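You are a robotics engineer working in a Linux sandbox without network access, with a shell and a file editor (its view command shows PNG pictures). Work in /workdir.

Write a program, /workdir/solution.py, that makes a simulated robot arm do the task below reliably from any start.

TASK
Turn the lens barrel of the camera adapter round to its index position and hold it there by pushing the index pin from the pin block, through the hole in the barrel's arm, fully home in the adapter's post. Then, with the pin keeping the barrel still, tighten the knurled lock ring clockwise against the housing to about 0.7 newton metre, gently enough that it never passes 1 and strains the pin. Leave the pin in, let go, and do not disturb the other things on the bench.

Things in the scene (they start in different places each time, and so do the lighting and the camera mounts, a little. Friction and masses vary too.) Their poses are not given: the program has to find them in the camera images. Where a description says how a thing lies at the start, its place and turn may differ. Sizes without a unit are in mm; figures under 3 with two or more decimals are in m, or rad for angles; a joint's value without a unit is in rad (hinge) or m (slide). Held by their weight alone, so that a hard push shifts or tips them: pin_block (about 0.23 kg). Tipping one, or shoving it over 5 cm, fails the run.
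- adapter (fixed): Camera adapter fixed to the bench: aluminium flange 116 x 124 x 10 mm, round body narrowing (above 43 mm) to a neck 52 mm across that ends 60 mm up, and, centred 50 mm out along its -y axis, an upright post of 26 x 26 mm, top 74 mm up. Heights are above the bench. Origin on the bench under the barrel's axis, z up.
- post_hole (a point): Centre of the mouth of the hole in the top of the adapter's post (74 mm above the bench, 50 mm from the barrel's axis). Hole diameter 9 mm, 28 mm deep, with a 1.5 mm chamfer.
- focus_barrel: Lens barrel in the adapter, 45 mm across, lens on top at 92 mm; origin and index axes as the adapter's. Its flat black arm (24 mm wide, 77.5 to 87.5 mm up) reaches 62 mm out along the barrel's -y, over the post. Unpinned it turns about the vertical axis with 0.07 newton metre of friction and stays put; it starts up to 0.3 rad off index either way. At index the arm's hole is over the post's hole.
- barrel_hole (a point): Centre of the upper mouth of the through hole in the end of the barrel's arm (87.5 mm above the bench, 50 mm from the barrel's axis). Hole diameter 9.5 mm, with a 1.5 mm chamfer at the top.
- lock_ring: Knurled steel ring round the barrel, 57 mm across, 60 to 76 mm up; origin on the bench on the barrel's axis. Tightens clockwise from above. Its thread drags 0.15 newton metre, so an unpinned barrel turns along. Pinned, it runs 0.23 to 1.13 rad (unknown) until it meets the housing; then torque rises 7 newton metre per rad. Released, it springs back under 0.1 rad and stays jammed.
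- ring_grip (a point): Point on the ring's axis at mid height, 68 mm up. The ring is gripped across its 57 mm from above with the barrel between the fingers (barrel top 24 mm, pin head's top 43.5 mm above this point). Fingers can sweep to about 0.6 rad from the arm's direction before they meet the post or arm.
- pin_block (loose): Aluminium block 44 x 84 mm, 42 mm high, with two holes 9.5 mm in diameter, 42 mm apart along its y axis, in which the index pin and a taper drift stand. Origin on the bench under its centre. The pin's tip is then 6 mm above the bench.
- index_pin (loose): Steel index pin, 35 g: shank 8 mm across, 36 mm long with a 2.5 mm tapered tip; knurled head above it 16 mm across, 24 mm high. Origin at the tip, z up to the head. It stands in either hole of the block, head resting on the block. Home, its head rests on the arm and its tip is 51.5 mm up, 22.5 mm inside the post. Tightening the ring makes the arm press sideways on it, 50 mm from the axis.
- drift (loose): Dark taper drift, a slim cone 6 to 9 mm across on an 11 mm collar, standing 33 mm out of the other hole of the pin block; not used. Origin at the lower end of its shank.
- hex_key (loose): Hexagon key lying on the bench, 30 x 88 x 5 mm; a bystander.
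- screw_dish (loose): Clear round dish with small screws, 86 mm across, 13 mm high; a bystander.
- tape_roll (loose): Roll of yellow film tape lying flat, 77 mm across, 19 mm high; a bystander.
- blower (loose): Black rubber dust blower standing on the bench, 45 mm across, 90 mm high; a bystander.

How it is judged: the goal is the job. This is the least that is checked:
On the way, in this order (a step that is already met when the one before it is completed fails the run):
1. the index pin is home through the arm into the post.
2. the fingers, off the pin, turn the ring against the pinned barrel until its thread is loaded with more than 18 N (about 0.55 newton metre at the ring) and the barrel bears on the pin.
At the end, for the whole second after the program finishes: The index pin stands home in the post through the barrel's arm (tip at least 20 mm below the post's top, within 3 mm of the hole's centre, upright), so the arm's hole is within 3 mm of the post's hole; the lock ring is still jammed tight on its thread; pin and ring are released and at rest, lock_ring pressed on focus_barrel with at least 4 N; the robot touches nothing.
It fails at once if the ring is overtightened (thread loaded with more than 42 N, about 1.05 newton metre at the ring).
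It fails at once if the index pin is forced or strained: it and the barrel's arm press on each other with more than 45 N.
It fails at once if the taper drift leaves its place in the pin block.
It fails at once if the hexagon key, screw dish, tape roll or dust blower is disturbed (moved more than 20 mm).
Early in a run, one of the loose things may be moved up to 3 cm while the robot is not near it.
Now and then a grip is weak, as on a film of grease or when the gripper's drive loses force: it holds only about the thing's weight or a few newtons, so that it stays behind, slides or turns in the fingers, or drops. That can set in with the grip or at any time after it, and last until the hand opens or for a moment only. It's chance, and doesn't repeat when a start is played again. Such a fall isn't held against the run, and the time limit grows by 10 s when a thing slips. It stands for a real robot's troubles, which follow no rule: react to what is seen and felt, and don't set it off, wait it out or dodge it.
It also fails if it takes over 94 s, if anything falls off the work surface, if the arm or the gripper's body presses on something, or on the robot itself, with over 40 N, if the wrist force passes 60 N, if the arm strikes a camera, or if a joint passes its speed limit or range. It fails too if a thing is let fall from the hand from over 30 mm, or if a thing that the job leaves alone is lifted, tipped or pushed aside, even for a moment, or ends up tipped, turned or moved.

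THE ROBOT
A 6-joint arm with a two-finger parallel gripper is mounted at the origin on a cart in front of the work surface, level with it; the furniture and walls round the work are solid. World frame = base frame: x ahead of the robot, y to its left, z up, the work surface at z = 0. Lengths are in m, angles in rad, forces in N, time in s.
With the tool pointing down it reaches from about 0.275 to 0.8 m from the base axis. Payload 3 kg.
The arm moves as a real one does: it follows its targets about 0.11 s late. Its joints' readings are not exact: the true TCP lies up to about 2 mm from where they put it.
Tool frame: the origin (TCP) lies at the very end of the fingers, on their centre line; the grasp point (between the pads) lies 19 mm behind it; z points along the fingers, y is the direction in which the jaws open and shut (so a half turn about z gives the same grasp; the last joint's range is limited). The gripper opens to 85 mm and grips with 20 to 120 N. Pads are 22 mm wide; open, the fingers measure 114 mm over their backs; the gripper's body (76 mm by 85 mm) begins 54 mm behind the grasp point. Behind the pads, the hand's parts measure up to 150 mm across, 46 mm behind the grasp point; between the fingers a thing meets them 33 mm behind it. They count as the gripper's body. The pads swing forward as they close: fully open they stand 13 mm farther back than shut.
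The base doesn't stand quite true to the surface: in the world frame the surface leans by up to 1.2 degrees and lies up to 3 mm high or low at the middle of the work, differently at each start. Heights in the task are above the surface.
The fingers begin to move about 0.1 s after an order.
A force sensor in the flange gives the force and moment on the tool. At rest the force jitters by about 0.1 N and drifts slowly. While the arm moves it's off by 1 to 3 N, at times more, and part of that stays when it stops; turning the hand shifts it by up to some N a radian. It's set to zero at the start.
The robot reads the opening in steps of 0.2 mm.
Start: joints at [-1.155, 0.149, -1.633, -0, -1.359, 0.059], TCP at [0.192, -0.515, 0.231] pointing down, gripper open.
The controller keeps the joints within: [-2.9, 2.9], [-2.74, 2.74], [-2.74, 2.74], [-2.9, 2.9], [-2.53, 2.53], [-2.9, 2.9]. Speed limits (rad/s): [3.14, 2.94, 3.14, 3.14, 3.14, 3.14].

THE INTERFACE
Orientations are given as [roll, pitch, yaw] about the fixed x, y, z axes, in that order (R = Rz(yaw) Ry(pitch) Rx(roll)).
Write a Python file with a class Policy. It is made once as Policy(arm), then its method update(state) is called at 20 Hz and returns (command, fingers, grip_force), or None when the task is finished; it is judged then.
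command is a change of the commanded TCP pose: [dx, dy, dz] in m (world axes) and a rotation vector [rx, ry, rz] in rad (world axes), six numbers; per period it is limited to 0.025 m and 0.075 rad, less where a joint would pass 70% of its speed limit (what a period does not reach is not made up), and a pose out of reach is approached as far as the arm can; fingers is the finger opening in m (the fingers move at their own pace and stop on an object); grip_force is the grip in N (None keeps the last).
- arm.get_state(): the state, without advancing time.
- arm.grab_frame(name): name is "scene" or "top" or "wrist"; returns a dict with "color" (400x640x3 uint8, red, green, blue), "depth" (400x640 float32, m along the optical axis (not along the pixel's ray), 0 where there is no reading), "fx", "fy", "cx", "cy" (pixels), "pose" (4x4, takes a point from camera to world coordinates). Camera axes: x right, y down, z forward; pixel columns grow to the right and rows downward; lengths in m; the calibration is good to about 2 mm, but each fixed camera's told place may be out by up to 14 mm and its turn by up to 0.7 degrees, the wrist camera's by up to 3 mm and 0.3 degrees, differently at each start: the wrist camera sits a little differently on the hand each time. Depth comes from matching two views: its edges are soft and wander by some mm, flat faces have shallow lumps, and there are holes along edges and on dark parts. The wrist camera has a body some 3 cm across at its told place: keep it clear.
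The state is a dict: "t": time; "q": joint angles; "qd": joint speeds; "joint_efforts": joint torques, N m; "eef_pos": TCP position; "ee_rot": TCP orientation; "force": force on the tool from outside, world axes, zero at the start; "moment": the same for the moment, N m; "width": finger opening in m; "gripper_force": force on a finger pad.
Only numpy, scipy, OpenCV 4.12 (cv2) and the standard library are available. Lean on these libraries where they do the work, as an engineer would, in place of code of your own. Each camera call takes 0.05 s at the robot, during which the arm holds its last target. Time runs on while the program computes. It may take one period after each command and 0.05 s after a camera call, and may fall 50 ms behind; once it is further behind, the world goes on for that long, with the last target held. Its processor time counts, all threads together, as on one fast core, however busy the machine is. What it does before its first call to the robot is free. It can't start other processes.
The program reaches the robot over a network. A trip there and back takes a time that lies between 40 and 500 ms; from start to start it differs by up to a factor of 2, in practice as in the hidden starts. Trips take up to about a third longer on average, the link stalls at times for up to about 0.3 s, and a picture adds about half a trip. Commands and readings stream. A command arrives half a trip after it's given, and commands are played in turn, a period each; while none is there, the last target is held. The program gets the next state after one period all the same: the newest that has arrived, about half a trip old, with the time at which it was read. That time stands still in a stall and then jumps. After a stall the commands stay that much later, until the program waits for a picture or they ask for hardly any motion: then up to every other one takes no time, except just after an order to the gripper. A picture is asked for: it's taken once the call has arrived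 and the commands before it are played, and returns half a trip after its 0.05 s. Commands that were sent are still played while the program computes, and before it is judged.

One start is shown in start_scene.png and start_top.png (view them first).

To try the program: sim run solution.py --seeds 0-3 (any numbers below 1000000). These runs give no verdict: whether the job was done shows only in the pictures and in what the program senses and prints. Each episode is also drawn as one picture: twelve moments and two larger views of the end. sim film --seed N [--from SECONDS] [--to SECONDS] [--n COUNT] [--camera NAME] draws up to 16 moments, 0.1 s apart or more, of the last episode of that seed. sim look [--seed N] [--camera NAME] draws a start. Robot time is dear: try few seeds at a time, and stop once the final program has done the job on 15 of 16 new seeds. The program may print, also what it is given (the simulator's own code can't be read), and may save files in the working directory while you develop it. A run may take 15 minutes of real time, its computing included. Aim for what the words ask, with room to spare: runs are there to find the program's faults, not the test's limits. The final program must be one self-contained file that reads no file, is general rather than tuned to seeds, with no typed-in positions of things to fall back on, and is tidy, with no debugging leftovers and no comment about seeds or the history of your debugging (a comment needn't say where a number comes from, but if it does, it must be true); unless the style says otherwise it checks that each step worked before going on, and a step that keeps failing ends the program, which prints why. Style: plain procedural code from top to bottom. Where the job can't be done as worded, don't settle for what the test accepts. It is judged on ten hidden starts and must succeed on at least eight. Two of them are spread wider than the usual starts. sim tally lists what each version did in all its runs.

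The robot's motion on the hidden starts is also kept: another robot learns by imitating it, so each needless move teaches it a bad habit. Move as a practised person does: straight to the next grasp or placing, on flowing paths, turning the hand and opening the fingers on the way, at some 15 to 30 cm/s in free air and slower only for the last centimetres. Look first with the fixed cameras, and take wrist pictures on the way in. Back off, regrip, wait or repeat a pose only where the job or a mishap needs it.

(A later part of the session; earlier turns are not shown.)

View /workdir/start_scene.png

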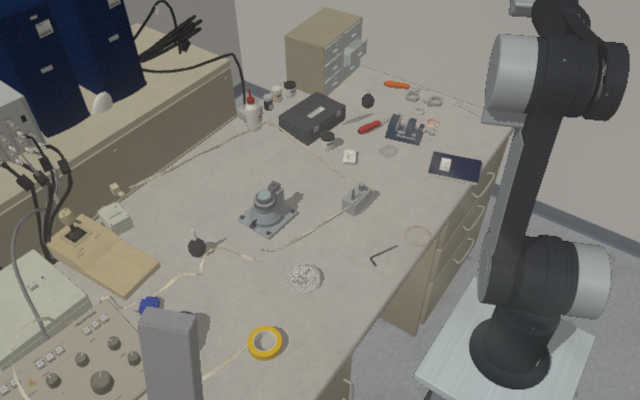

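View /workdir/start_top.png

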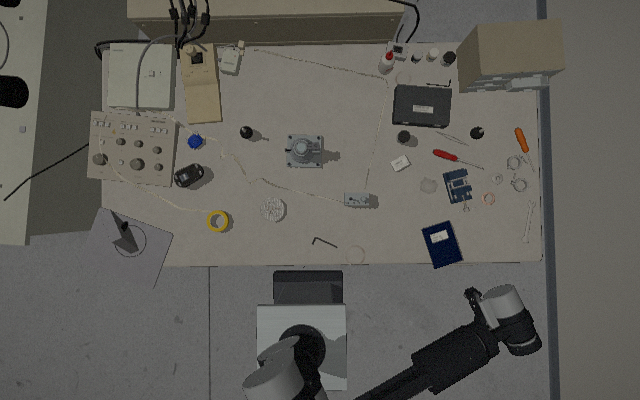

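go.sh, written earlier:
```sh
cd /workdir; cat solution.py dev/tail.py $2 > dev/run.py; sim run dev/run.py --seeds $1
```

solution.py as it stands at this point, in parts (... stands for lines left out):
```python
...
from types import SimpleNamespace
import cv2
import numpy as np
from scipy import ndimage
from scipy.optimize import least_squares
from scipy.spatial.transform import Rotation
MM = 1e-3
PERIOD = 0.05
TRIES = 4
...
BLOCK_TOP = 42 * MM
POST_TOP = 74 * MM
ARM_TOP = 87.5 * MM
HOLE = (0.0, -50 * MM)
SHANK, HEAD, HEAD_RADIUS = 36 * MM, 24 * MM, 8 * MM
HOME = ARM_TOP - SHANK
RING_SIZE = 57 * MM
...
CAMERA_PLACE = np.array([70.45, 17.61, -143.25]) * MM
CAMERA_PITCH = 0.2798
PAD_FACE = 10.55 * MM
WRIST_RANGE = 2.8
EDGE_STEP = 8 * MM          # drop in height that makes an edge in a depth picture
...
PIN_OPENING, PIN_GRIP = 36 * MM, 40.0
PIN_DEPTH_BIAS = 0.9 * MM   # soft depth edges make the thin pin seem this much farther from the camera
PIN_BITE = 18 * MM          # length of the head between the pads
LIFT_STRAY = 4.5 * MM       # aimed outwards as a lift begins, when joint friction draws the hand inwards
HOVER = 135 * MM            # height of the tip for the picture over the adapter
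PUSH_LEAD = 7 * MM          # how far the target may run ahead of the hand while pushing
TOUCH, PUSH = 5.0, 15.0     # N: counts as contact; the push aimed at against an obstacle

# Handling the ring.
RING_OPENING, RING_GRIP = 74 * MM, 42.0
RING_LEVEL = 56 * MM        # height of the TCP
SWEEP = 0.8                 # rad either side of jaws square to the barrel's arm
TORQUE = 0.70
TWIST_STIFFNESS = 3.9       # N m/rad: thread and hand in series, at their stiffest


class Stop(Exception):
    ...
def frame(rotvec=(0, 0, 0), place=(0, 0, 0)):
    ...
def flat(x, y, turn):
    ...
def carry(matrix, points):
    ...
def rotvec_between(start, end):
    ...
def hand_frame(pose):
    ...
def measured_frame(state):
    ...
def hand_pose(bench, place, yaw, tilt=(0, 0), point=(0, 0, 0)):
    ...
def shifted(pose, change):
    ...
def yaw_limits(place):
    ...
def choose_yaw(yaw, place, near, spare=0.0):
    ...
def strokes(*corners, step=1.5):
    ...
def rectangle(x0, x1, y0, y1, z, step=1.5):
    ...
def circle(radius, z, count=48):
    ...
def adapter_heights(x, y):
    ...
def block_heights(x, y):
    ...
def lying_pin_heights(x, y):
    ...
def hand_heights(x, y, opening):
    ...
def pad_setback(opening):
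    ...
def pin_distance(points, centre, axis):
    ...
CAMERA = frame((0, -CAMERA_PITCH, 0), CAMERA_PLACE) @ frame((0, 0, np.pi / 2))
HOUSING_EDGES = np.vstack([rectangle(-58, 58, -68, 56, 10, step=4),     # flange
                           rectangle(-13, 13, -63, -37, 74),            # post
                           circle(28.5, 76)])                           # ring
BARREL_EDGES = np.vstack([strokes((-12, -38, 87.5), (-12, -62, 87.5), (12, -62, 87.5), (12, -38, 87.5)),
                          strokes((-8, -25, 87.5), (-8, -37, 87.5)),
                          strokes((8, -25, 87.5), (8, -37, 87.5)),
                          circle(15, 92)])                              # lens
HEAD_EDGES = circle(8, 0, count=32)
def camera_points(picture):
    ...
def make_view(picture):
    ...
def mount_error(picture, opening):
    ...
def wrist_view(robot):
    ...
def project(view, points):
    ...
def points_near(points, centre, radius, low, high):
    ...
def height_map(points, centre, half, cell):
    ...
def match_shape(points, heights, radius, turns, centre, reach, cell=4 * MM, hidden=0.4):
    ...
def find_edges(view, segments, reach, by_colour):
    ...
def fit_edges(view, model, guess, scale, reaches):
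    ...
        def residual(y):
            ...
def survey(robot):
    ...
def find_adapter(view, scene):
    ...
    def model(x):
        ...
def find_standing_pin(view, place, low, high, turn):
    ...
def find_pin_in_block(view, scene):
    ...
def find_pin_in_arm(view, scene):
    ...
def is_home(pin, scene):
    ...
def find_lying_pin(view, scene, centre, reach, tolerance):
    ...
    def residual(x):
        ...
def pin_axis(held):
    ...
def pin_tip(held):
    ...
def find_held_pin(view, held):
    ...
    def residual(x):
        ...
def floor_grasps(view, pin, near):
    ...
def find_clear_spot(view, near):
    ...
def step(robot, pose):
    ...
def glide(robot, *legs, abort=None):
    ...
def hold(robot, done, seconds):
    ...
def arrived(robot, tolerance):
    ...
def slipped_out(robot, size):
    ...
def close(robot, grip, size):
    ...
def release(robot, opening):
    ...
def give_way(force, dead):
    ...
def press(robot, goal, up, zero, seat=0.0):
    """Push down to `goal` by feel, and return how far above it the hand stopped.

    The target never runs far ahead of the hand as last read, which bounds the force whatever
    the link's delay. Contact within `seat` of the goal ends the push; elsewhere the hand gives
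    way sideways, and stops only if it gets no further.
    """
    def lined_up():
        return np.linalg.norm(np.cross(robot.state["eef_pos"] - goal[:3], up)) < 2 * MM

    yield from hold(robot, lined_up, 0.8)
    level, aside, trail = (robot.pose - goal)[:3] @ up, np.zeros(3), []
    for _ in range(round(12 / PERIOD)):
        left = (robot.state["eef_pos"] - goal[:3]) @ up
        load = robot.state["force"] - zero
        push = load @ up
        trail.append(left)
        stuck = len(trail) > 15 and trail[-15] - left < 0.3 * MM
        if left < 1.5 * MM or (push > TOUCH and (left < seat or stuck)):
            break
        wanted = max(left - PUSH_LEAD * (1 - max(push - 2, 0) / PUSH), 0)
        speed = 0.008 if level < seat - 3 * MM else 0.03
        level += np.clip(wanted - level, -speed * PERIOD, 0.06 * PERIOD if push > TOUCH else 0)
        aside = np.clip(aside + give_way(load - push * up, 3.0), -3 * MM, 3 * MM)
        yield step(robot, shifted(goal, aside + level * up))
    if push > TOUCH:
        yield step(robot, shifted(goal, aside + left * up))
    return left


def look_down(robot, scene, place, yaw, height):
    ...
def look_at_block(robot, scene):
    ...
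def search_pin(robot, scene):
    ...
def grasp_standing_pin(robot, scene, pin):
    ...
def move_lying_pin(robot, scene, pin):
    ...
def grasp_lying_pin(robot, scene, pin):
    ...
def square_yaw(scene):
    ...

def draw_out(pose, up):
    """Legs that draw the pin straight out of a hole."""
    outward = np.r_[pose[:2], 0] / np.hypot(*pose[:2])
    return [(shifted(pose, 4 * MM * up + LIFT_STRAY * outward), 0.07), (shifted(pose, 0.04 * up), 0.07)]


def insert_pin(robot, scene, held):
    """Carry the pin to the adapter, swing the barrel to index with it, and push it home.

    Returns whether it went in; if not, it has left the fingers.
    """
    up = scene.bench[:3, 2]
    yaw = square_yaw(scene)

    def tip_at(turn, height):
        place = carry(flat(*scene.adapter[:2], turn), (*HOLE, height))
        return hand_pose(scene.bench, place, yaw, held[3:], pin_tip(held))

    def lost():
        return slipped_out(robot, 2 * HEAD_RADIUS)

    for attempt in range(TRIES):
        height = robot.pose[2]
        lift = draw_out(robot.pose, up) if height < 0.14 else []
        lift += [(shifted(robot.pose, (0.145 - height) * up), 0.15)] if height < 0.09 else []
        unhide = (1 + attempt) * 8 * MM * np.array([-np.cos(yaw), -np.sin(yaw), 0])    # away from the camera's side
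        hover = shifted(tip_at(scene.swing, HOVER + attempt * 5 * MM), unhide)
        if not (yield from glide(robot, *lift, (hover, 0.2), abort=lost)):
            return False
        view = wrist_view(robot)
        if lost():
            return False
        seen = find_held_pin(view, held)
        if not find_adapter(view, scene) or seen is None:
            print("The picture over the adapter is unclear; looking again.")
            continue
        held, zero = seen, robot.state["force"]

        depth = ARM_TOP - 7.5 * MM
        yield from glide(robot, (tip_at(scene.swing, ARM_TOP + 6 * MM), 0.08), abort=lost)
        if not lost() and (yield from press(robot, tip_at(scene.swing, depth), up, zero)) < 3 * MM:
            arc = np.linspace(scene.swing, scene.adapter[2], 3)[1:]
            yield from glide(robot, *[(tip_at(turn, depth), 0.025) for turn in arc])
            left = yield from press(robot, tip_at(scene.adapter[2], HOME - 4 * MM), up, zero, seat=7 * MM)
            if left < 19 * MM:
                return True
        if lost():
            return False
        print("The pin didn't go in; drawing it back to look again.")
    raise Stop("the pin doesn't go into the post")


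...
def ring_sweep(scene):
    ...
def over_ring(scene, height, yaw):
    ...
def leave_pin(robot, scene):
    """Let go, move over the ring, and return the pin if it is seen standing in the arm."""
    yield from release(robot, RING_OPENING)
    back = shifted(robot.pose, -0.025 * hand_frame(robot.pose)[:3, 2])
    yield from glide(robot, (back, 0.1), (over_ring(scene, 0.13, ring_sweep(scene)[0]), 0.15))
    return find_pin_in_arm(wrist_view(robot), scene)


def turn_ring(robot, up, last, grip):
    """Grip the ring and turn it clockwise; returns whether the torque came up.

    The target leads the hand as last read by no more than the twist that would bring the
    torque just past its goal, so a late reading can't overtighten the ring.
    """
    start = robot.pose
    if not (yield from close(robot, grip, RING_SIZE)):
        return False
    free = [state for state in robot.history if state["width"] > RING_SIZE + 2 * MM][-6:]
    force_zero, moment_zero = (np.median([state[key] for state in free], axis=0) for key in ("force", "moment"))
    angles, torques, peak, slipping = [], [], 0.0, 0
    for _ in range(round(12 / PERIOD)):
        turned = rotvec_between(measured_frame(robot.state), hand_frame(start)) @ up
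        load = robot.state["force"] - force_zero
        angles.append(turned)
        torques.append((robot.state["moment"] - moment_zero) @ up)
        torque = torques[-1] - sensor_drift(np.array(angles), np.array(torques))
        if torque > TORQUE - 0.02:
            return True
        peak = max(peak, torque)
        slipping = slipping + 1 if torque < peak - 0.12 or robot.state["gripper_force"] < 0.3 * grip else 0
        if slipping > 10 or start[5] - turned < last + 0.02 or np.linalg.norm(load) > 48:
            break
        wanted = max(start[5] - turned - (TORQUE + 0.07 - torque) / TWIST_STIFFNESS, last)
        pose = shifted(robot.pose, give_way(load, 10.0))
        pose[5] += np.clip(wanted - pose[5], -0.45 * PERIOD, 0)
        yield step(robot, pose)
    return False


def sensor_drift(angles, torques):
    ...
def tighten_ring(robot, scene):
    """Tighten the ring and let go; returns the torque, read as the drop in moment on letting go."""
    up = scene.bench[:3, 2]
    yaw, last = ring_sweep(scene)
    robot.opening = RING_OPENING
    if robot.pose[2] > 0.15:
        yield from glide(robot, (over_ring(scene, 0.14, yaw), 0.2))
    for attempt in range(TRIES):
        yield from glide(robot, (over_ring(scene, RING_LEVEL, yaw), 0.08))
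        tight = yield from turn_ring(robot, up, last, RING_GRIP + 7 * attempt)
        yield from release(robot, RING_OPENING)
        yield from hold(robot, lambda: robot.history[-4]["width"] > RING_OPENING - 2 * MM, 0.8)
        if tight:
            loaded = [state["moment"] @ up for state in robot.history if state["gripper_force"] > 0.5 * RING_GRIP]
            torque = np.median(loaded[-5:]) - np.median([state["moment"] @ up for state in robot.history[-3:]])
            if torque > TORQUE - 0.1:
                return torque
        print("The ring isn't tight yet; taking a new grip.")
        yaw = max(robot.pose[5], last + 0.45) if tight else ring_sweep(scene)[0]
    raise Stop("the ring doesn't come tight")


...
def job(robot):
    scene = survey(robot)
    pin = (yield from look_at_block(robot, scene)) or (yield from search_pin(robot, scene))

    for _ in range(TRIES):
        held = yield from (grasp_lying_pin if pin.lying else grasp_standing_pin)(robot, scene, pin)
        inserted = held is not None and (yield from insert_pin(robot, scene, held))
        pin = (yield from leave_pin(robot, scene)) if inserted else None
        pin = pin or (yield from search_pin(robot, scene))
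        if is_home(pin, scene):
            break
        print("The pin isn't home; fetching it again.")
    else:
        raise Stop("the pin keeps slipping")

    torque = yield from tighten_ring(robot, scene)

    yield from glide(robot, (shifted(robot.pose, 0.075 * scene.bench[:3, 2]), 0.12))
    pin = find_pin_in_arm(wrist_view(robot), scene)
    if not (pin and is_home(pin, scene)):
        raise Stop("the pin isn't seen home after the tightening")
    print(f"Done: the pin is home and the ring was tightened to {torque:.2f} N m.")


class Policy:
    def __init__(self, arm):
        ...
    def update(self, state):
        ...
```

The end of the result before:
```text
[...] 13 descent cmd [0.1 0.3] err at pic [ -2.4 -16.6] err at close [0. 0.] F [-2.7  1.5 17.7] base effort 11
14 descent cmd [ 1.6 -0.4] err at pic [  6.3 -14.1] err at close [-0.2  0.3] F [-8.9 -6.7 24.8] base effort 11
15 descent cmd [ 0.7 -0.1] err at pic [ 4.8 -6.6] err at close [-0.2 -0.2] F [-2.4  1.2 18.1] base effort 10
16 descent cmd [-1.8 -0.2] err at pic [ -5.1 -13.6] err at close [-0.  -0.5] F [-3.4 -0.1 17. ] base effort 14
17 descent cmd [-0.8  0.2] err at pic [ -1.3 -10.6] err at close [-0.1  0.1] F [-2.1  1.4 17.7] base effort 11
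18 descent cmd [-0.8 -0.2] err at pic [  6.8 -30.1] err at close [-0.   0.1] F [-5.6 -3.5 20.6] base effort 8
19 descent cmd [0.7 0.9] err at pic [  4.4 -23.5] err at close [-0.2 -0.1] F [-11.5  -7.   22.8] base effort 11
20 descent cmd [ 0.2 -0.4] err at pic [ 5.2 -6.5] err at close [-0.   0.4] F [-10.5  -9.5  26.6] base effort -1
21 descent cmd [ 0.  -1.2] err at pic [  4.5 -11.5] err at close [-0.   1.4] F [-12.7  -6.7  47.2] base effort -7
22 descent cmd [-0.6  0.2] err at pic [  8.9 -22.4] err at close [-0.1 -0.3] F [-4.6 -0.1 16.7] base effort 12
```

```bash
cd /workdir && python3 - <<'E'
import pickle,numpy as np
np.set_printoptions(precision=1,suppress=True,linewidth=200)
L=pickle.load(open(f'/workdir/data/r22.pkl','rb'))['log']
p=[l for l in L if l[0]['t']>17.5][0][0]['eef_pos']; r=np.r_[p[:2],0]/np.hypot(*p[:2]); B=np.array([r,[-r[1],r[0],0],[0,0,1]])
for l in L[::3]:
    if 7.6<l[0]['t']<12.6 or 15<l[0]['t']<17.6: print('%.2f'%l[0]['t'],B@(l[1][:3]-p)*1e3,B@(l[0]['eef_pos']-p)*1e3,B@l[0]['force'],l[0]['joint_efforts'][:3],np.degrees(l[0]['ee_rot']),l[2][-12:])
print()
for n in range(12,23):
    L=pickle.load(open(f'/workdir/data/r{n}.pkl','rb'))['log']
    P=[k for k in range(1,len(L)) if 'press' in L[k][2] and 'press' not in L[k-1][2]]
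    k=P[1]; g=L[k][1][:3]
    j=[j for j in range(k,len(L)) if L[j][0]['eef_pos'][2]<g[2]-0.004][0]
    e=[j for j in range(k,len(L)) if 'leave' in L[j][2]][0]
    r=np.r_[g[:2],0]/np.hypot(*g[:2]); B=np.array([r,[-r[1],r[0],0],[0,0,1]])
    print(n,'swing',B@(g-L[P[0]][1][:3])*1e3,'err at mouth',(B@(L[j][0]['eef_pos']-g)*1e3)[:2],'err home',(B@(L[e][0]['eef_pos']-g)*1e3)[:2],'F',B@(L[j+6][0]['force']-L[P[0]][0]['force']))
E
```

```text
7.69 [12.3  7.3 29.2] [12.7  7.2 36.2] [0.4 0.6 0.3] [ 10.1 -22.5   8.9] [-179.6    0.8  -67.5] _press/press
7.69 [12.3  7.3 29.2] [12.7  7.2 36.2] [0.4 0.6 0.3] [ 10.1 -22.5   8.9] [-179.6    0.8  -67.5] _press/press
8.03 [12.2  7.3 27.2] [12.6  7.2 34.2] [ 0.9 -0.1  0.6] [  9.3 -15.2   9.5] [-179.5    0.8  -67.5] _press/press
8.19 [12.2  7.3 26.1] [12.8  7.2 33.1] [ 1.4 -0.2  0.3] [  9.1 -11.7   7.5] [-179.5    0.7  -67.5] _press/press
8.33 [12.2  7.3 22.8] [12.3  7.2 29.8] [0.1 0.5 0.2] [  8.8 -17.    9.5] [-179.6    0.8  -67.5] _press/press
8.47 [12.2  7.3 22.2] [12.4  7.2 28.3] [0.3 0.3 0.4] [  8.7 -15.4   8.8] [-179.5    0.8  -67.5] _press/press
8.64 [12.2  7.3 22.2] [12.5  7.2 25.8] [ 0.3 -0.2  0.7] [  8.6 -14.    8.2] [-179.5    0.8  -67.5] _press/press
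8.80 [10.5  6.2 22.2] [12.2  7.1 22.9] [ 0.2 -0.4 -0.3] [  8.5 -16.9   9.4] [-179.6    0.8  -67.5] rt_pin/glide
8.95 [ 5.3  2.9 22.2] [12.3  7.1 22.6] [ 0.9  0.1 -0.1] [  8.4 -16.5   9.1] [-179.6    0.8  -67.5] rt_pin/glide
9.08 [ 0.6  0.6 22.3] [12.1  7.1 22.3] [ 0.9  0.7 -0.5] [  4.9 -33.5   4.5] [-179.6    0.8  -67.5] rt_pin/glide
9.25 [ 0.2  0.4 22.3] [ 7.4  6.7 17.3] [ 5.  -4.   1.3] [-10.3 -75.8   5.3] [-179.8    1.   -67.3] s/press/hold
9.40 [ 0.2  0.4 22.3] [ 2.3  4.9 18.4] [ 5.7 -5.7 -1.3] [ -8.3 -58.4   8.4] [-179.8    0.9  -67.2] s/press/hold
9.54 [ 0.2  0.4 22.3] [-0.3  3.6 18.9] [ 4.5 -6.1 -1.6] [ -7.9 -58.2   8.8] [-179.8    0.9  -67.2] s/press/hold
9.68 [ 0.2  0.4 22.3] [-0.3  3.5 18.9] [ 4.5 -6.4 -0.8] [ -8.3 -60.6   7.3] [-179.8    0.9  -67.2] s/press/hold
9.82 [ 0.2  0.4 22.3] [-0.3  3.5 18.9] [ 4.4 -6.3 -0.9] [ -8.3 -60.5   7.2] [-179.8    0.9  -67.2] s/press/hold
9.99 [ 0.2  0.4 20.8] [-0.3  3.5 18.9] [ 4.1 -6.4 -1.1] [ -8.3 -60.5   7.2] [-179.8    0.9  -67.2] _press/press
10.15 [ 0.2  0.2 16.3] [-0.3  3.5 18.9] [ 4.7 -6.5 -0.8] [ -8.3 -60.5   7.2] [-179.8    0.9  -67.2] _press/press
10.30 [ 0.2  0.1 11.9] [-0.3  3.5 18.9] [ 3.6 -6.5 -0.6] [ -8.6 -54.5   4.7] [-179.8    0.9  -67.2] _press/press
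10.45 [ 0.3 -0.1 10.5] [ 0.1  3.5 17.5] [ 2.3 -6.8  2.1] [ -9.1 -35.8   6.5] [-179.6    0.8  -67.2] _press/press
10.59 [ 0.3 -0.3  9.3] [ 0.5  3.5 15.8] [ 2.1 -7.6  3.2] [ -9.6 -18.5   7. ] [-179.5    0.7  -67.2] _press/press
10.75 [ 0.4 -0.5 10. ] [ 0.7  3.5 15. ] [-0.2 -8.2  6.6] [ -9.4 -10.9   6. ] [-179.4    0.7  -67.2] _press/press
10.89 [ 0.4 -0.7 10.1] [ 0.9  2.8 14.5] [-0.8 -6.7  7.8] [-7.7 -5.2  6.4] [-179.4    0.6  -67.2] _press/press
11.02 [ 0.5 -0.8  9.7] [ 0.9  2.7 14.4] [-0.8 -6.2  7.2] [-8.2 -7.   7.4] [-179.4    0.6  -67.2] _press/press
11.19 [ 0.5 -0.9  9.5] [ 0.9  2.6 14.4] [-0.7 -5.3  6.7] [-8.6 -7.3  8.3] [-179.4    0.6  -67.2] _press/press
11.35 [ 0.5 -1.   9.3] [ 0.9  2.5 14.4] [-0.6 -5.3  6.4] [-8.8 -6.6  8.2] [-179.4    0.6  -67.2] _press/press
11.49 [ 0.5 -1.2  9.7] [ 0.8  2.4 14. ] [-1.9 -6.   8. ] [ -8.4 -10.1   7.7] [-179.4    0.6  -67.2] _press/press
11.64 [ 0.5 -1.3  9.8] [ 0.6  2.1 13.5] [-2.2 -5.9  9.3] [-8.4 -9.   7.6] [-179.4    0.7  -67.2] _press/press
11.79 [ 0.5 -1.4  9.6] [ 0.7  2.1 13.5] [-2.  -5.7  8.7] [ -8.7 -10.4   8.4] [-179.4    0.7  -67.2] _press/press
11.95 [ 0.5 -1.5  9.5] [ 0.7  2.  13.5] [-1.7 -5.3  8.7] [ -8.9 -11.4   8.6] [-179.4    0.7  -67.2] _press/press
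12.09 [ 0.5 -1.6  9.4] [ 0.7  2.  13.5] [-1.8 -4.9  8.4] [ -9.  -10.3   8. ] [-179.4    0.7  -67.2] _press/press
12.25 [ 0.5 -1.7 13.5] [ 0.7  1.9 13.5] [-1.6 -4.5  8.2] [ -9.1 -10.3   7.8] [-179.4    0.7  -67.2] _press/press
12.38 [ 3.5 -1.7 17.2] [ 0.6  1.8 13.5] [-1.5 -4.5  7.9] [-9.2 -9.8  7.5] [-179.4    0.7  -67.2] rt_pin/glide
12.54 [ 3.2 -1.9 27.3] [ 0.7  1.8 13.5] [-1.3 -3.9  7.7] [ -9.4 -22.1  13. ] [-179.4    0.7  -67.2] rt_pin/glide
15.12 [ 1.3  1.1 24.4] [ 1.5  1.4 31.4] [ 0.4 -0.5  0.3] [-11.9 -15.8   9.7] [-179.6    0.9  -67.5] _press/press
15.29 [ 1.3  1.1 22.4] [ 1.3  1.4 29.4] [ 0.3 -0.2  0.4] [-11.9 -13.    7.8] [-179.7    0.9  -67.5] _press/press
15.44 [ 1.3  1.1 22.2] [ 1.6  0.9 26.7] [ 0.5 -0.8  0.8] [-11.6 -12.6   8.1] [-179.7    0.8  -67.5] _press/press
15.59 [ 1.2  1.1 22.2] [ 1.2  0.8 23. ] [ 0.4 -0.2  0.7] [-11.4 -16.6   9.5] [-179.8    0.8  -67.5] rt_pin/glide
15.74 [ 0.4  0.8 22.2] [ 1.3  0.8 22.6] [ 0.1 -0.   0.8] [-11.3 -15.6   8.9] [-179.7    0.8  -67.5] rt_pin/glide
15.88 [ 0.   0.6 22.2] [ 1.3  0.8 22.6] [ 0.2 -0.   0.9] [-11.2 -17.3   8.3] [-179.7    0.8  -67.5] rt_pin/glide
16.02 [-0.   0.6 17.7] [ 1.1  0.8 22.2] [ 0.3 -0.2  0.2] [-12.1 -25.9   7.6] [-179.8    0.8  -67.5] _press/press
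16.18 [-0.   0.7 13.8] [ 0.3  0.8 20.8] [ 2.3 -0.1  1.4] [-13.1 -37.9   7.9] [-179.8    0.8  -67.5] _press/press
16.34 [-0.1  0.7 12.5] [ 0.1  0.8 19.5] [ 1.6 -0.9  0.7] [-13.8 -27.5   7.4] [-179.8    0.8  -67.5] _press/press
16.48 [-0.1  0.7 10.6] [ 0.3  0.8 17.6] [ 0.9 -0.3  0.5] [-14.3 -10.8   8.7] [-179.6    0.7  -67.5] _press/press
16.63 [-0.1  0.7  8.4] [ 0.3  0.8 15.4] [ 0.4 -0.7  0.7] [-14.9 -13.3   8. ] [-179.6    0.7  -67.5] _press/press
16.79 [-0.1  0.8  5.7] [ 0.2  0.2 12.7] [0.6 0.3 0.8] [-11.6 -14.    7.8] [-179.7    0.8  -67.5] _press/press
16.93 [-0.1  0.8  3.5] [ 0.3  0.  10.4] [2.  0.4 0.8] [-11.7 -13.4   7.5] [-179.7    0.8  -67.5] _press/press
17.08 [-0.1  0.8  0.8] [0.2 0.  7.7] [2.3 0.8 0. ] [-10.5 -13.7   7.6] [-179.7    0.8  -67.5] _press/press
17.24 [-0.2  0.9 -1.9] [0.1 0.  5.1] [ 1.4 -0.1  0.6] [ -9.3 -13.7   7.5] [-179.7    0.8  -67.5] _press/press
17.38 [-0.2  0.9 -4.2] [0.1 0.  2.8] [1.5 0.4 1.4] [ -8.2 -13.8   7.5] [-179.7    0.8  -67.5] _press/press
17.53 [-0.2  0.9 -7. ] [0. 0. 0.] [ 2.1 -0.3  0.5] [ -6.8 -13.8   7.4] [-179.7    0.8  -67.5] _press/press

12 swing [ -8.1  -3.3 -13.3] err at mouth [1.6 0.7] err home [-0.2 -0.7] F [-0.7 -0.3 -0.1]
13 swing [  5.9  -0.1 -13.5] err at mouth [ 1.4 -0.3] err home [ 0.3 -0.6] F [0.4 0.2 0.6]
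14 swing [ -5.9  -3.4 -13.6] err at mouth [1.1 2.9] err home [ 0.6 -0.1] F [ 0.9 -2.4 -1.1]
15 swing [  1.2   0.4 -15. ] err at mouth [ 0.5 -0.8] err home [ 0.4 -0.8] F [-1.6  2.   0.2]
16 swing [ -4.6   1.3 -13.4] err at mouth [ 1.1 -1.2] err home [-0.4 -0.2] F [ 0.  -0.4 -0.8]
17 swing [  5.1  -1.1 -13.6] err at mouth [ 1.  -0.5] err home [-0.3 -0.6] F [-0.4 -1.6  0.7]
18 swing [ -0.5  -0.1 -15. ] err at mouth [-0.  -0.5] err home [ 0.  -0.5] F [-0.5 -0.4  0.5]
19 swing [  5.1   0.8 -13.4] err at mouth [1.3 0.2] err home [0.6 0. ] F [ 0.9 -1.2 -1.6]
20 swing [ 12.7   3.5 -13.6] err at mouth [ 1.5 -0.1] err home [ 0.2 -0.2] F [ 0.6 -0.7  2.9]
21 swing [  5.3   1.7 -13.5] err at mouth [ 1.1 -0.4] err home [ 0.4 -0.3] F [-0.7  0.3  1.5]
22 swing [-12.1  -6.8 -13.5] err at mouth [7.2 6.3] err home [-0.2 -0.5] F [ 4.  -5.7 -1.7]
```

```bash
cd /workdir && python3 - <<'E'
s=open('solution.py').read()
def rep(a,b):
    global s
    assert s.count(a)==1,a
    s=s.replace(a,b)
rep('''    def lined_up():
        return np.linalg.norm(np.cross(robot.state["eef_pos"] - goal[:3], up)) < 2 * MM

    yield from hold(robot, lined_up, 0.8)
    level, aside, trail = (robot.pose - goal)[:3] @ up, np.zeros(3), []
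''','''    def shortfall():
        miss = goal[:3] - robot.state["eef_pos"]
        return miss - (miss @ up) * up

    lined_up = yield from hold(robot, lambda: np.linalg.norm(shortfall()) < 2 * MM, 0.8)
    aside = np.zeros(3) if lined_up else shortfall()        # joint friction can stop the hand short
    level, trail = (robot.pose - goal)[:3] @ up, []
''')
rep('''    """Let go, move over the ring, and return the pin if it is seen standing in the arm."""
''','''    """Let go, move over the ring, and return the pin if it is seen standing in the arm.

    The hand stops a little short, so that its descent to the ring carries on the same way:
    the joints don't follow a small reversal.
    """
''')
rep('''    yield from glide(robot, (back, 0.1), (over_ring(scene, 0.13, ring_sweep(scene)[0]), 0.15))
''','''    above = over_ring(scene, 0.13, ring_sweep(scene)[0])
    above[:2] += 0.08 * (back - above)[:2]
    yield from glide(robot, (back, 0.1), (above, 0.15))
''')
rep('''RING_LEVEL = 56''','''LIGHT_GRIP = 20.0           # for closing on the ring, which pushes the hand back as the pads swing forward
RING_LEVEL = 56''')
rep('close(robot, grip, RING_SIZE)','close(robot, LIGHT_GRIP, RING_SIZE)')
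rep('''< 0.3 * grip else 0''','''< 0.3 * robot.grip else 0''')
rep('''        wanted = max(start[5] - turned''','''        if np.linalg.norm(load) < 30:
            robot.grip = min(robot.grip + 1.5, grip)
        wanted = max(start[5] - turned''')
rep('''> 0.5 * RING_GRIP]''','''> 0.8 * LIGHT_GRIP]''')
rep('''    """Grip the ring and turn it clockwise; returns whether the torque came up.
''','''    """Take the ring lightly and turn it clockwise, firming to `grip`; returns whether the torque came up.
''')
open('solution.py','w').write(s)
E
awk 'length>120' solution.py; bash dev/go.sh 210-211
python3 - <<'E'
import pickle,numpy as np
np.set_printoptions(precision=1,suppress=True,linewidth=200)
for n in (23,24):
    L=pickle.load(open(f'/workdir/data/r{n}.pkl','rb'))['log']
    i=[k for k,l in enumerate(L) if 'insert_pin' in l[2]][0]
    e0=L[i][0]['eef_pos']; out=np.r_[e0[:2],0]/np.hypot(*e0[:2])
    E=np.array([l[0]['eef_pos'] for l in L[i:i+35]])-e0
    E=E[(E[:,2]<0.045)&(np.linalg.norm(E,axis=1)>1e-4)]
    print(n,' '.join('%.0f:%.1f'%(e[2]*1e3,e@out*1e3) for e in E))
    for l in L[::4]:
        if 'turn_ring' in l[2] or 'press' in l[2] and n==24: print('  %.2f'%l[0]['t'],l[0]['force'],'%.2f'%l[0]['moment'][2],'%.1f %.0f'%(l[0]['width']*1e3,l[0]['gripper_force']),(l[0]['eef_pos']-l[1][:3])*1e3,l[2][-14:])
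E
```

```text
seed 210: ran (19.6 s, 0.57 s of it while the program computed)
  peaks (forces smoothed over 0.04 s; joint_speed as a share of its limit): {'wrist_N': 17.73, 'joint_speed': 0.37}
  printed:
      find_held_pin (array([ 0.065,  0.   , 42.662]), array([ 0.4  , -0.313, 42.362]))
      find_adapter (True, array([ 0.623, -0.151,  0.084]), np.float64(-0.11))
      press t=8.1 1.4
      press t=10.8 4.3
      find_adapter (True, array([ 0.623, -0.151,  0.078]), np.float64(0.036))
      is_home (np.True_, array([1.125, 0.352, 0.215]), np.float64(0.036))
      find_adapter (True, array([ 0.623, -0.152,  0.089]), np.float64(-0.024))
      is_home (np.True_, array([-2.105, -0.039,  0.705]), np.float64(-0.024))
    Done: the pin is home and the ring was tightened to 0.77 N m.
    saved r23
seed 211: ran (26.54 s, 0.55 s of it while the program computed)
  peaks (forces smoothed over 0.04 s; joint_speed as a share of its limit): {'wrist_N': 19.73, 'joint_speed': 0.33}
  printed:
      is_home (np.False_, array([-253.072,  -70.845,  -45.716]), np.float64(0.0))
    The pin isn't home; fetching it again.
      find_held_pin (array([-0.156,  0.   , 42.573]), array([ 0.271,  0.26 , 42.515]))
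      find_adapter (True, array([ 0.648, -0.13 ,  0.11 ]), np.float64(0.277))
      press t=13.0 1.0
      press t=16.3 4.0
      find_adapter (True, array([ 0.648, -0.131,  0.105]), np.float64(0.008))
      is_home (np.True_, array([ 0.296,  0.292, -0.08 ]), np.float64(0.008))
      find_adapter (True, array([ 0.647, -0.131,  0.113]), np.float64(-0.032))
      is_home (np.True_, array([-2.541, -0.287,  0.2  ]), np.float64(-0.032))
    Done: the pin is home and the ring was tightened to 0.70 N m.
    saved r24
seed 210 drawn, picture: /workdir/pics/film_54_210.png
seed 211 drawn, picture: /workdir/pics/film_54_211.png
2 run
23 0:0.7 2:0.6 3:0.1 5:-0.6 11:-1.1 18:-1.1 24:-1.1 33:-1.0 40:-0.9
  13.88 [-0.9  0.1 -0.3] 0.05 74.0 0 [ 0.1 -0.8 14.7] ing/close/hold
  14.08 [-1.8  0.5  0.1] 0.07 74.0 0 [-0.2 -0.2  1.5] ing/close/hold
  14.27 [-1.   0.4  0.5] 0.05 62.3 0 [ 0.  -0.2  0.5] ing/close/hold
  14.48 [-4.1 -1.1 10.9] 0.02 56.2 25 [ 0.1 -0.3  0.5] ring/turn_ring
  14.68 [-4.9 -0.8 11.3] 0.12 56.2 25 [ 0.1 -0.3  0.5] ring/turn_ring
  14.88 [-4.5 -0.6 14.2] 0.21 56.0 32 [ 0.1 -0.3  0.5] ring/turn_ring
  15.07 [-5.8 -0.6 15.5] 0.24 56.0 36 [ 0.1 -0.3  0.3] ring/turn_ring
  15.28 [-6.  -0.7 16.6] 0.22 55.8 41 [ 0.1 -0.3  0. ] ring/turn_ring
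  15.46 [-6.2 -1.1 17.3] 0.21 55.8 41 [ 0.1 -0.3 -0.3] ring/turn_ring
  15.68 [-4.8  0.7 17.2] 0.33 55.8 41 [ 0.1 -0.3 -0.7] ring/turn_ring
  15.88 [-5.7  1.7 17.3] 0.54 55.8 41 [ 0.1 -0.2 -1. ] ring/turn_ring
  16.08 [-3.6  2.4 16.7] 0.60 55.8 41 [ 0.1 -0.2 -1.4] ring/turn_ring
  16.28 [-3.4  2.6 17. ] 0.67 55.8 41 [ 0.1 -0.2 -1.7] ring/turn_ring
24 -0:-0.1 -0:-0.1 -0:-0.1 -0:-0.1 -0:0.3 2:0.9 3:0.6 6:0.1 11:-0.2 16:-0.2 23:-0.0 32:0.1 37:0.1
  11.78 [ 0.  -1.2  0.8] 0.01 14.1 39 [-5.5 -0.2 26.9] ess/press/hold
  11.98 [0.9 0.1 0.2] 0.02 14.1 39 [ 0.9 -1.   7. ] n/_press/press
  12.18 [0.7 0.6 0.3] -0.00 14.1 39 [ 0.5 -0.7  7. ] n/_press/press
  12.37 [ 0.2 -0.3 -0. ] 0.00 14.1 39 [ 0.4 -0.7  7. ] n/_press/press
  12.57 [ 0.1 -0.9  0.5] 0.01 14.1 39 [ 0.2 -0.7  7. ] n/_press/press
  12.78 [ 0.3 -1.2  0.9] 0.01 14.1 39 [ 0.2 -0.7  6.2] n/_press/press
  12.98 [-0.6 -0.3 -0.3] 0.01 14.1 39 [0.1 0.2 1.6] n/_press/press
  13.56 [ 4.8 -6.8  1.4] 0.01 14.1 39 [ 7.9  4.7 -5. ] ess/press/hold
  13.78 [ 2.6 -7.8 -1.3] -0.00 14.1 39 [ 0.8  3.6 -3.9] ess/press/hold
  13.97 [ 3.4 -7.3 -1.8] 0.01 14.1 39 [ 0.4  3.5 -3.8] ess/press/hold
  14.18 [ 3.1 -7.4 -1.6] 0.01 14.1 39 [ 0.4  3.5 -3.8] ess/press/hold
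  14.38 [ 2.9 -7.1 -1.6] 0.02 14.1 39 [0.9 6.4 0.8] n/_press/press
  14.58 [ 3.3 -6.4 -0.9] 0.02 14.1 39 [0.9 6.  6.8] n/_press/press
  14.78 [ 2.1 -0.9  0.6] 0.00 14.1 39 [0.9 3.5 7. ] n/_press/press
  14.97 [1.2 1.2 0.9] 0.00 14.1 39 [1.  1.5 7. ] n/_press/press
  15.18 [1.2 2.7 1.3] 0.01 14.1 39 [0.5 0.7 7. ] n/_press/press
  15.37 [1.  4.1 2. ] 0.00 14.1 39 [0.3 0.4 6.9] n/_press/press
  15.58 [1.2 4.6 2.2] -0.01 14.1 39 [0.2 0.3 6.8] n/_press/press
  15.78 [1.5 5.4 2.4] 0.00 14.1 39 [0.2 0.1 6.7] n/_press/press
  15.98 [1.2 7.2 1.4] -0.01 14.1 39 [ 0.1 -0.   5.2] n/_press/press
  16.17 [1.4 8.9 3.3] -0.00 14.1 39 [ 0.1 -0.3  4.2] n/_press/press
  19.06 [-0.2  0.2 -0.1] -0.01 74.0 0 [-0.2 -0.6  7.8] ing/close/hold
  19.26 [0.7 0.4 1. ] 0.00 74.0 0 [-0.2 -0.2  0.5] ing/close/hold
  19.43 [-0.4  2.5 13. ] 0.01 56.2 25 [ 0.1 -0.3  0.5] ring/turn_ring
  19.66 [-0.3  2.4 10.4] 0.01 56.2 25 [ 0.1 -0.3  0.6] ring/turn_ring
  19.86 [-1.   2.  10.3] 0.16 56.2 26 [ 0.1 -0.3  0.6] ring/turn_ring
  20.06 [-1.   2.4 12.4] 0.22 56.0 32 [ 0.1 -0.3  0.6] ring/turn_ring
  20.25 [-0.8  1.9 14.6] 0.20 55.8 38 [ 0.2 -0.3  0.5] ring/turn_ring
  20.45 [-1.6  1.7 15.6] 0.22 55.8 42 [ 0.2 -0.3  0.2] ring/turn_ring
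  20.66 [-2.5  2.1 16.3] 0.20 55.8 41 [ 0.2 -0.3 -0. ] ring/turn_ring
  20.85 [-2.3  1.2 15.5] 0.21 55.8 41 [ 0.2 -0.3 -0.3] ring/turn_ring
  21.06 [-1.6  1.7 15.5] 0.21 55.8 41 [ 0.2 -0.3 -0.5] ring/turn_ring
  21.26 [-1.8  1.8 15.6] 0.23 55.8 41 [ 0.2 -0.3 -0.8] ring/turn_ring
  21.46 [-1.4  1.4 15.7] 0.22 55.8 41 [ 0.2 -0.3 -1. ] ring/turn_ring
  21.66 [-2.5  1.5 14.7] 0.22 55.8 41 [ 0.1 -0.3 -1.3] ring/turn_ring
  21.83 [-2.7  1.8 16.5] 0.20 55.8 41 [ 0.1 -0.3 -1.5] ring/turn_ring
  22.04 [-2.2  1.2 16.1] 0.23 55.8 41 [ 0.1 -0.3 -1.8] ring/turn_ring
  22.26 [-3.   1.1 15.4] 0.20 55.8 41 [ 0.1 -0.3 -2.1] ring/turn_ring
  22.45 [-1.3  1.2 15.2] 0.34 55.8 41 [ 0.2 -0.3 -2.3] ring/turn_ring
  22.64 [ 1.   1.9 14.8] 0.49 55.8 41 [ 0.2 -0.2 -2.5] ring/turn_ring
  22.84 [ 2.8  2.7 14.8] 0.55 55.8 41 [ 0.2 -0.2 -2.8] ring/turn_ring
  23.04 [ 3.5  2.9 14.5] 0.64 55.8 42 [ 0.3 -0.2 -3. ] ring/turn_ring
```

```bash
cd /workdir && sim run solution.py --seeds 300-307 | grep -v drawn; sim tally | tail -1
```

```text
seed 300: ran (30.99 s, 0.47 s of it while the program computed)
  peaks (forces smoothed over 0.04 s; joint_speed as a share of its limit): {'wrist_N': 23.58, 'joint_speed': 0.37}
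  printed:
    The pin isn't home; fetching it again.
    The pin isn't home; fetching it again.
    Done: the pin is home and the ring was tightened to 0.66 N m.
seed 301: ran (24.62 s, 0.49 s of it while the program computed)
  peaks (forces smoothed over 0.04 s; joint_speed as a share of its limit): {'wrist_N': 36.15, 'joint_speed': 0.4}
  printed:
    Done: the pin is home and the ring was tightened to 0.78 N m.
seed 302: ran (20.66 s, 0.53 s of it while the program computed)
  peaks (forces smoothed over 0.04 s; joint_speed as a share of its limit): {'wrist_N': 15.61, 'joint_speed': 0.36}
  printed:
    Done: the pin is home and the ring was tightened to 0.73 N m.
seed 303: ran (22.81 s, 0.47 s of it while the program computed)
  peaks (forces smoothed over 0.04 s; joint_speed as a share of its limit): {'wrist_N': 16.88, 'joint_speed': 0.37}
  printed:
    Done: the pin is home and the ring was tightened to 0.74 N m.
seed 304: ran (19.9 s, 0.47 s of it while the program computed)
  peaks (forces smoothed over 0.04 s; joint_speed as a share of its limit): {'wrist_N': 23.06, 'joint_speed': 0.55}
  printed:
    Done: the pin is home and the ring was tightened to 0.72 N m.
seed 305: ran (22.2 s, 0.49 s of it while the program computed)
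  peaks (forces smoothed over 0.04 s; joint_speed as a share of its limit): {'wrist_N': 17.46, 'joint_speed': 0.36}
  printed:
    Done: the pin is home and the ring was tightened to 0.77 N m.
seed 306: ran (21.82 s, 0.53 s of it while the program computed)
  peaks (forces smoothed over 0.04 s; joint_speed as a share of its limit): {'wrist_N': 21.85, 'joint_speed': 0.52}
  printed:
    Done: the pin is home and the ring was tightened to 0.74 N m.
seed 307: ran (22.27 s, 0.34 s of it while the program computed)
  peaks (forces smoothed over 0.04 s; joint_speed as a share of its limit): {'wrist_N': 20.32, 'joint_speed': 0.35}
  printed:
    Done: the pin is home and the ring was tightened to 0.72 N m.
8 run
version 17, solution.py as it stands: 8 runs, on seeds 300-307; peak wrist force 36 N, highest fall 0 mm, largest shift of a thing to be left alone 4 mm
```

```bash
cd /workdir && sim film --seed 300 --from 3.6 --to 15.6 --n 16 --camera wrist; ls -t pics | head -10
```

```bash
cd /workdir && sim run solution.py --seeds 308-315; sim tally | tail -6
```

```text
picture: /workdir/pics/part_23_300.png
part_23_300.png
film_62_307.png
film_62_306.png
film_62_305.png
film_62_304.png
film_62_303.png
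film_62_302.png
film_62_301.png
film_62_300.png
film_54_211.png
```

```text
seed 308: ran (22.07 s, 0.5 s of it while the program computed)
  peaks (forces smoothed over 0.04 s; joint_speed as a share of its limit): {'wrist_N': 25.7, 'joint_speed': 0.36}
  printed:
    Done: the pin is home and the ring was tightened to 0.73 N m.
seed 309: ran (22.86 s, 0.49 s of it while the program computed)
  peaks (forces smoothed over 0.04 s; joint_speed as a share of its limit): {'wrist_N': 17.97, 'joint_speed': 0.35}
  printed:
    Done: the pin is home and the ring was tightened to 0.73 N m.
seed 310: ran (19.62 s, 0.5 s of it while the program computed)
  peaks (forces smoothed over 0.04 s; joint_speed as a share of its limit): {'wrist_N': 14.45, 'joint_speed': 0.37}
  printed:
    Done: the pin is home and the ring was tightened to 0.72 N m.
seed 311: ran (24.47 s, 0.48 s of it while the program computed)
  peaks (forces smoothed over 0.04 s; joint_speed as a share of its limit): {'wrist_N': 21.28, 'joint_speed': 0.36}
  printed:
    Done: the pin is home and the ring was tightened to 0.77 N m.
seed 312: ran (22.73 s, 0.47 s of it while the program computed)
  peaks (forces smoothed over 0.04 s; joint_speed as a share of its limit): {'wrist_N': 19.09, 'joint_speed': 0.51}
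  printed:
    Done: the pin is home and the ring was tightened to 0.76 N m.
seed 313: ran (22.35 s, 0.52 s of it while the program computed)
  peaks (forces smoothed over 0.04 s; joint_speed as a share of its limit): {'wrist_N': 23.15, 'joint_speed': 0.36}
  printed:
    Done: the pin is home and the ring was tightened to 0.70 N m.
seed 314: ran (20.17 s, 0.53 s of it while the program computed)
  peaks (forces smoothed over 0.04 s; joint_speed as a share of its limit): {'wrist_N': 18.97, 'joint_speed': 0.37}
  printed:
    Done: the pin is home and the ring was tightened to 0.71 N m.
seed 315: ran (22.44 s, 0.48 s of it while the program computed)
  peaks (forces smoothed over 0.04 s; joint_speed as a share of its limit): {'wrist_N': 22.91, 'joint_speed': 0.35}
  printed:
    Done: the pin is home and the ring was tightened to 0.71 N m.
seed 308 drawn, picture: /workdir/pics/film_70_308.png
seed 309 drawn, picture: /workdir/pics/film_70_309.png
seed 310 drawn, picture: /workdir/pics/film_70_310.png
seed 311 drawn, picture: /workdir/pics/film_70_311.png
seed 312 drawn, picture: /workdir/pics/film_70_312.png
seed 313 drawn, picture: /workdir/pics/film_70_313.png
seed 314 drawn, picture: /workdir/pics/film_70_314.png
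seed 315 drawn, picture: /workdir/pics/film_70_315.png
8 run
version 12, solution.py: 16 runs, on seeds 200-215; peak wrist force 42 N, highest fall 0 mm, largest shift of a thing to be left alone 11 mm
version 13, dev/run.py: 1 runs, on seeds 1; peak wrist force 1 N, highest fall 0 mm, largest shift of a thing to be left alone 0 mm
version 14, dev/run.py: 2 runs, on seeds 210-211; peak wrist force 49 N, highest fall 0 mm, largest shift of a thing to be left alone 2 mm
version 15, dev/run.py: 1 runs, on seeds 210; peak wrist force 62 N, highest fall 0 mm, largest shift of a thing to be left alone 0 mm
version 16, dev/run.py: 2 runs, on seeds 210-211; peak wrist force 20 N, highest fall 0 mm, largest shift of a thing to be left alone 1 mm
version 17, solution.py as it stands: 16 runs, on seeds 300-315; peak wrist force 36 N, highest fall 0 mm, largest shift of a thing to be left alone 4 mm
```

```bash
cd /workdir && python3 - <<'E'
import cv2,numpy as np
ims=[]
for s in range(300,316):
    im=cv2.imread(f'pics/film_{62 if s<308 else 70}_{s}.png')
    c=im[675:,:600][60:360,120:420].copy()
    cv2.putText(c,str(s),(5,20),0,0.7,(0,0,255),2); ims.append(c)
cv2.imwrite('pics/ends.png',np.vstack([np.hstack(ims[i:i+4]) for i in range(0,16,4)]))
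E
grep -n "print(\|open(\|seed\|import" solution.py; wc -l solution.py
```

View /workdir/pics/ends.png

View /workdir/pics/part_23_300.png

```text
8:from types import SimpleNamespace
10:import cv2
11:import numpy as np
12:from scipy import ndimage
13:from scipy.optimize import least_squares
14:from scipy.spatial.transform import Rotation
762:            print("The picture over the adapter is unclear; looking again.")
776:        print("The pin didn't go in; drawing it back to look again.")
865:        print("The ring isn't tight yet; taking a new grip.")
883:        print("The pin isn't home; fetching it again.")
893:    print(f"Done: the pin is home and the ring was tightened to {torque:.2f} N m.")
910:            print(f"Stopped: {reason}.")
911 solution.py
```

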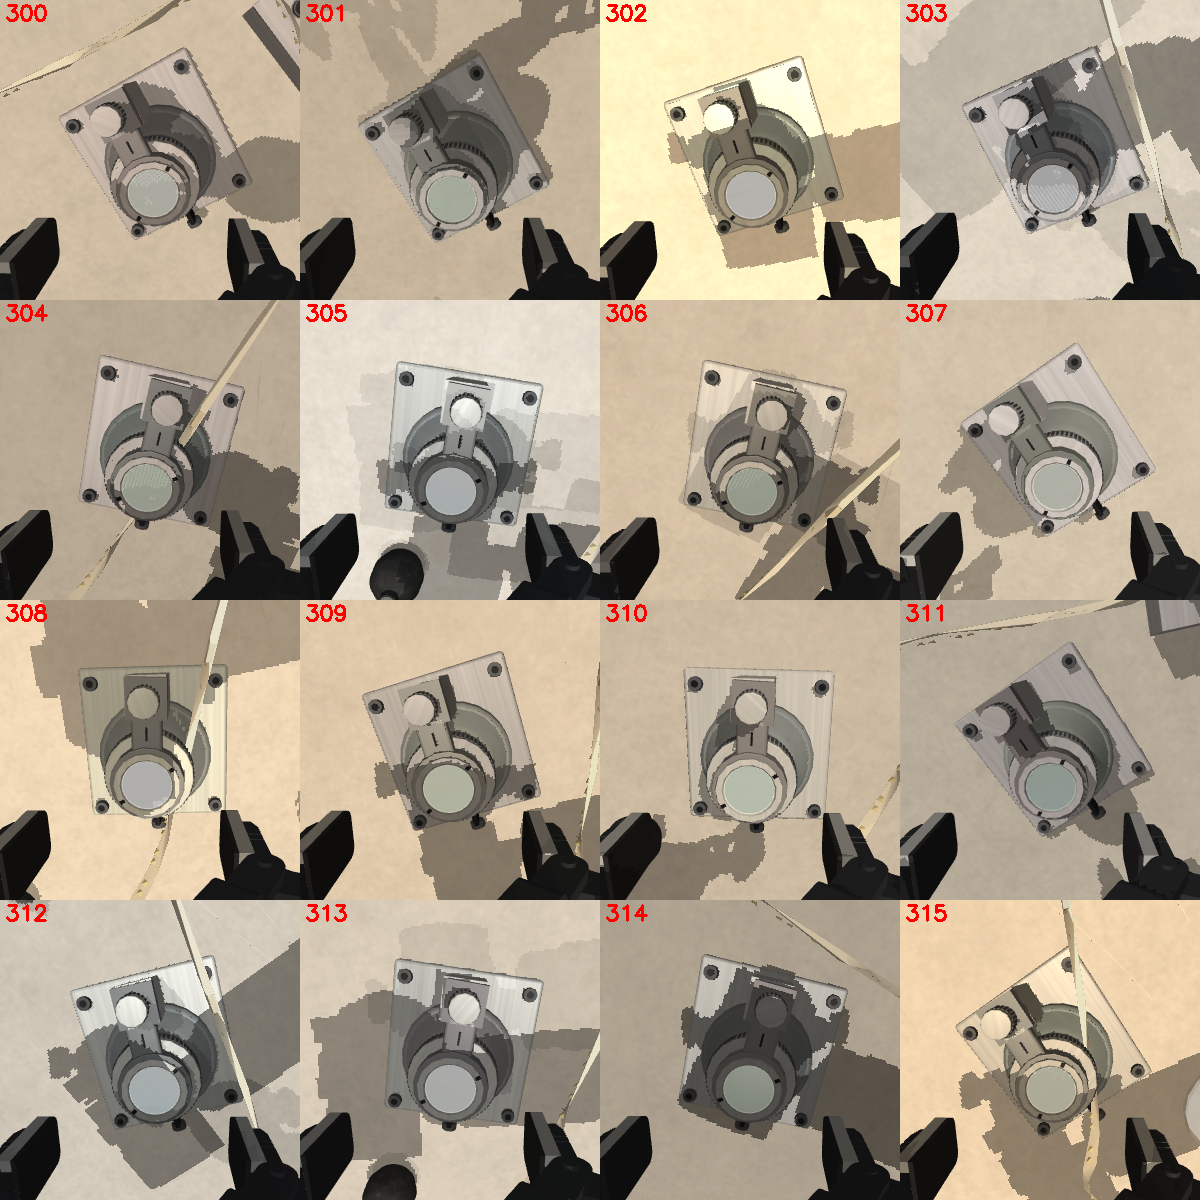

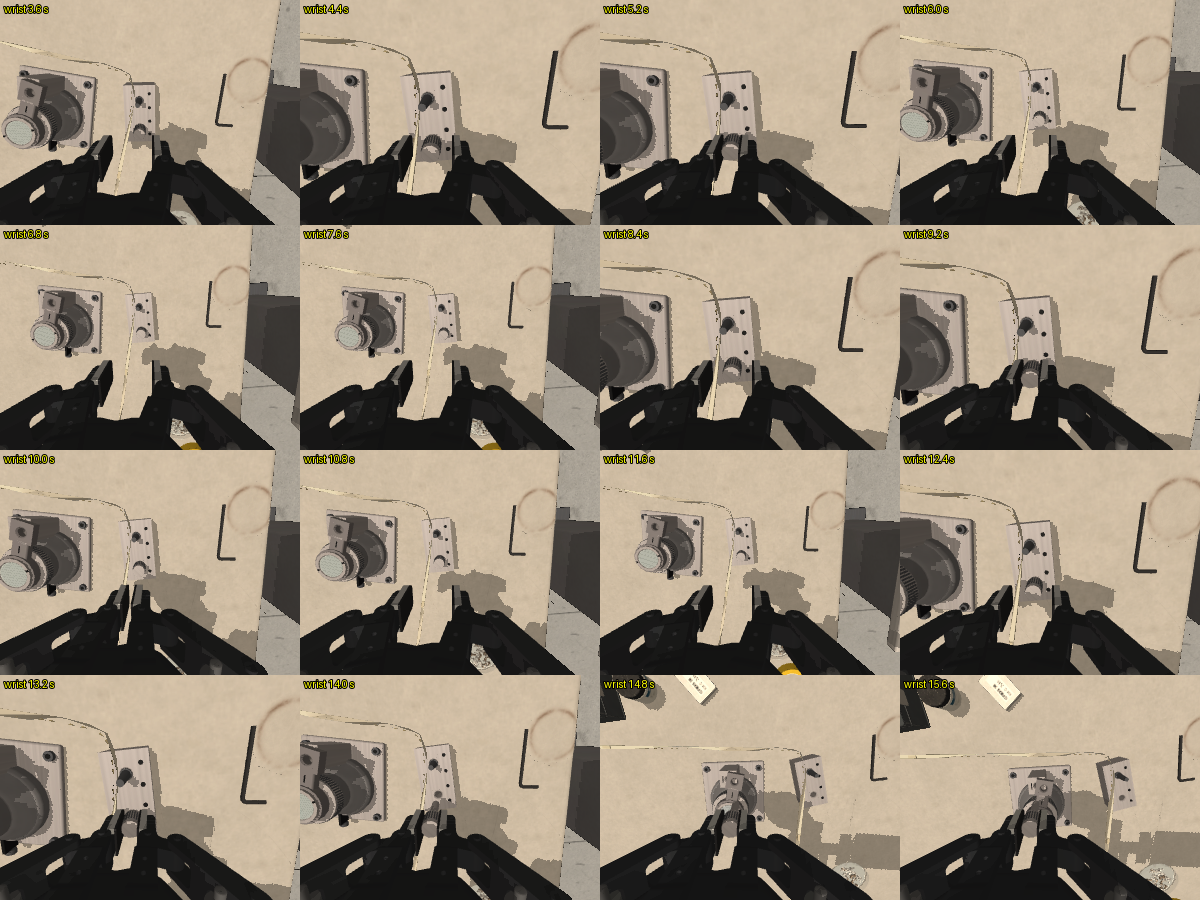

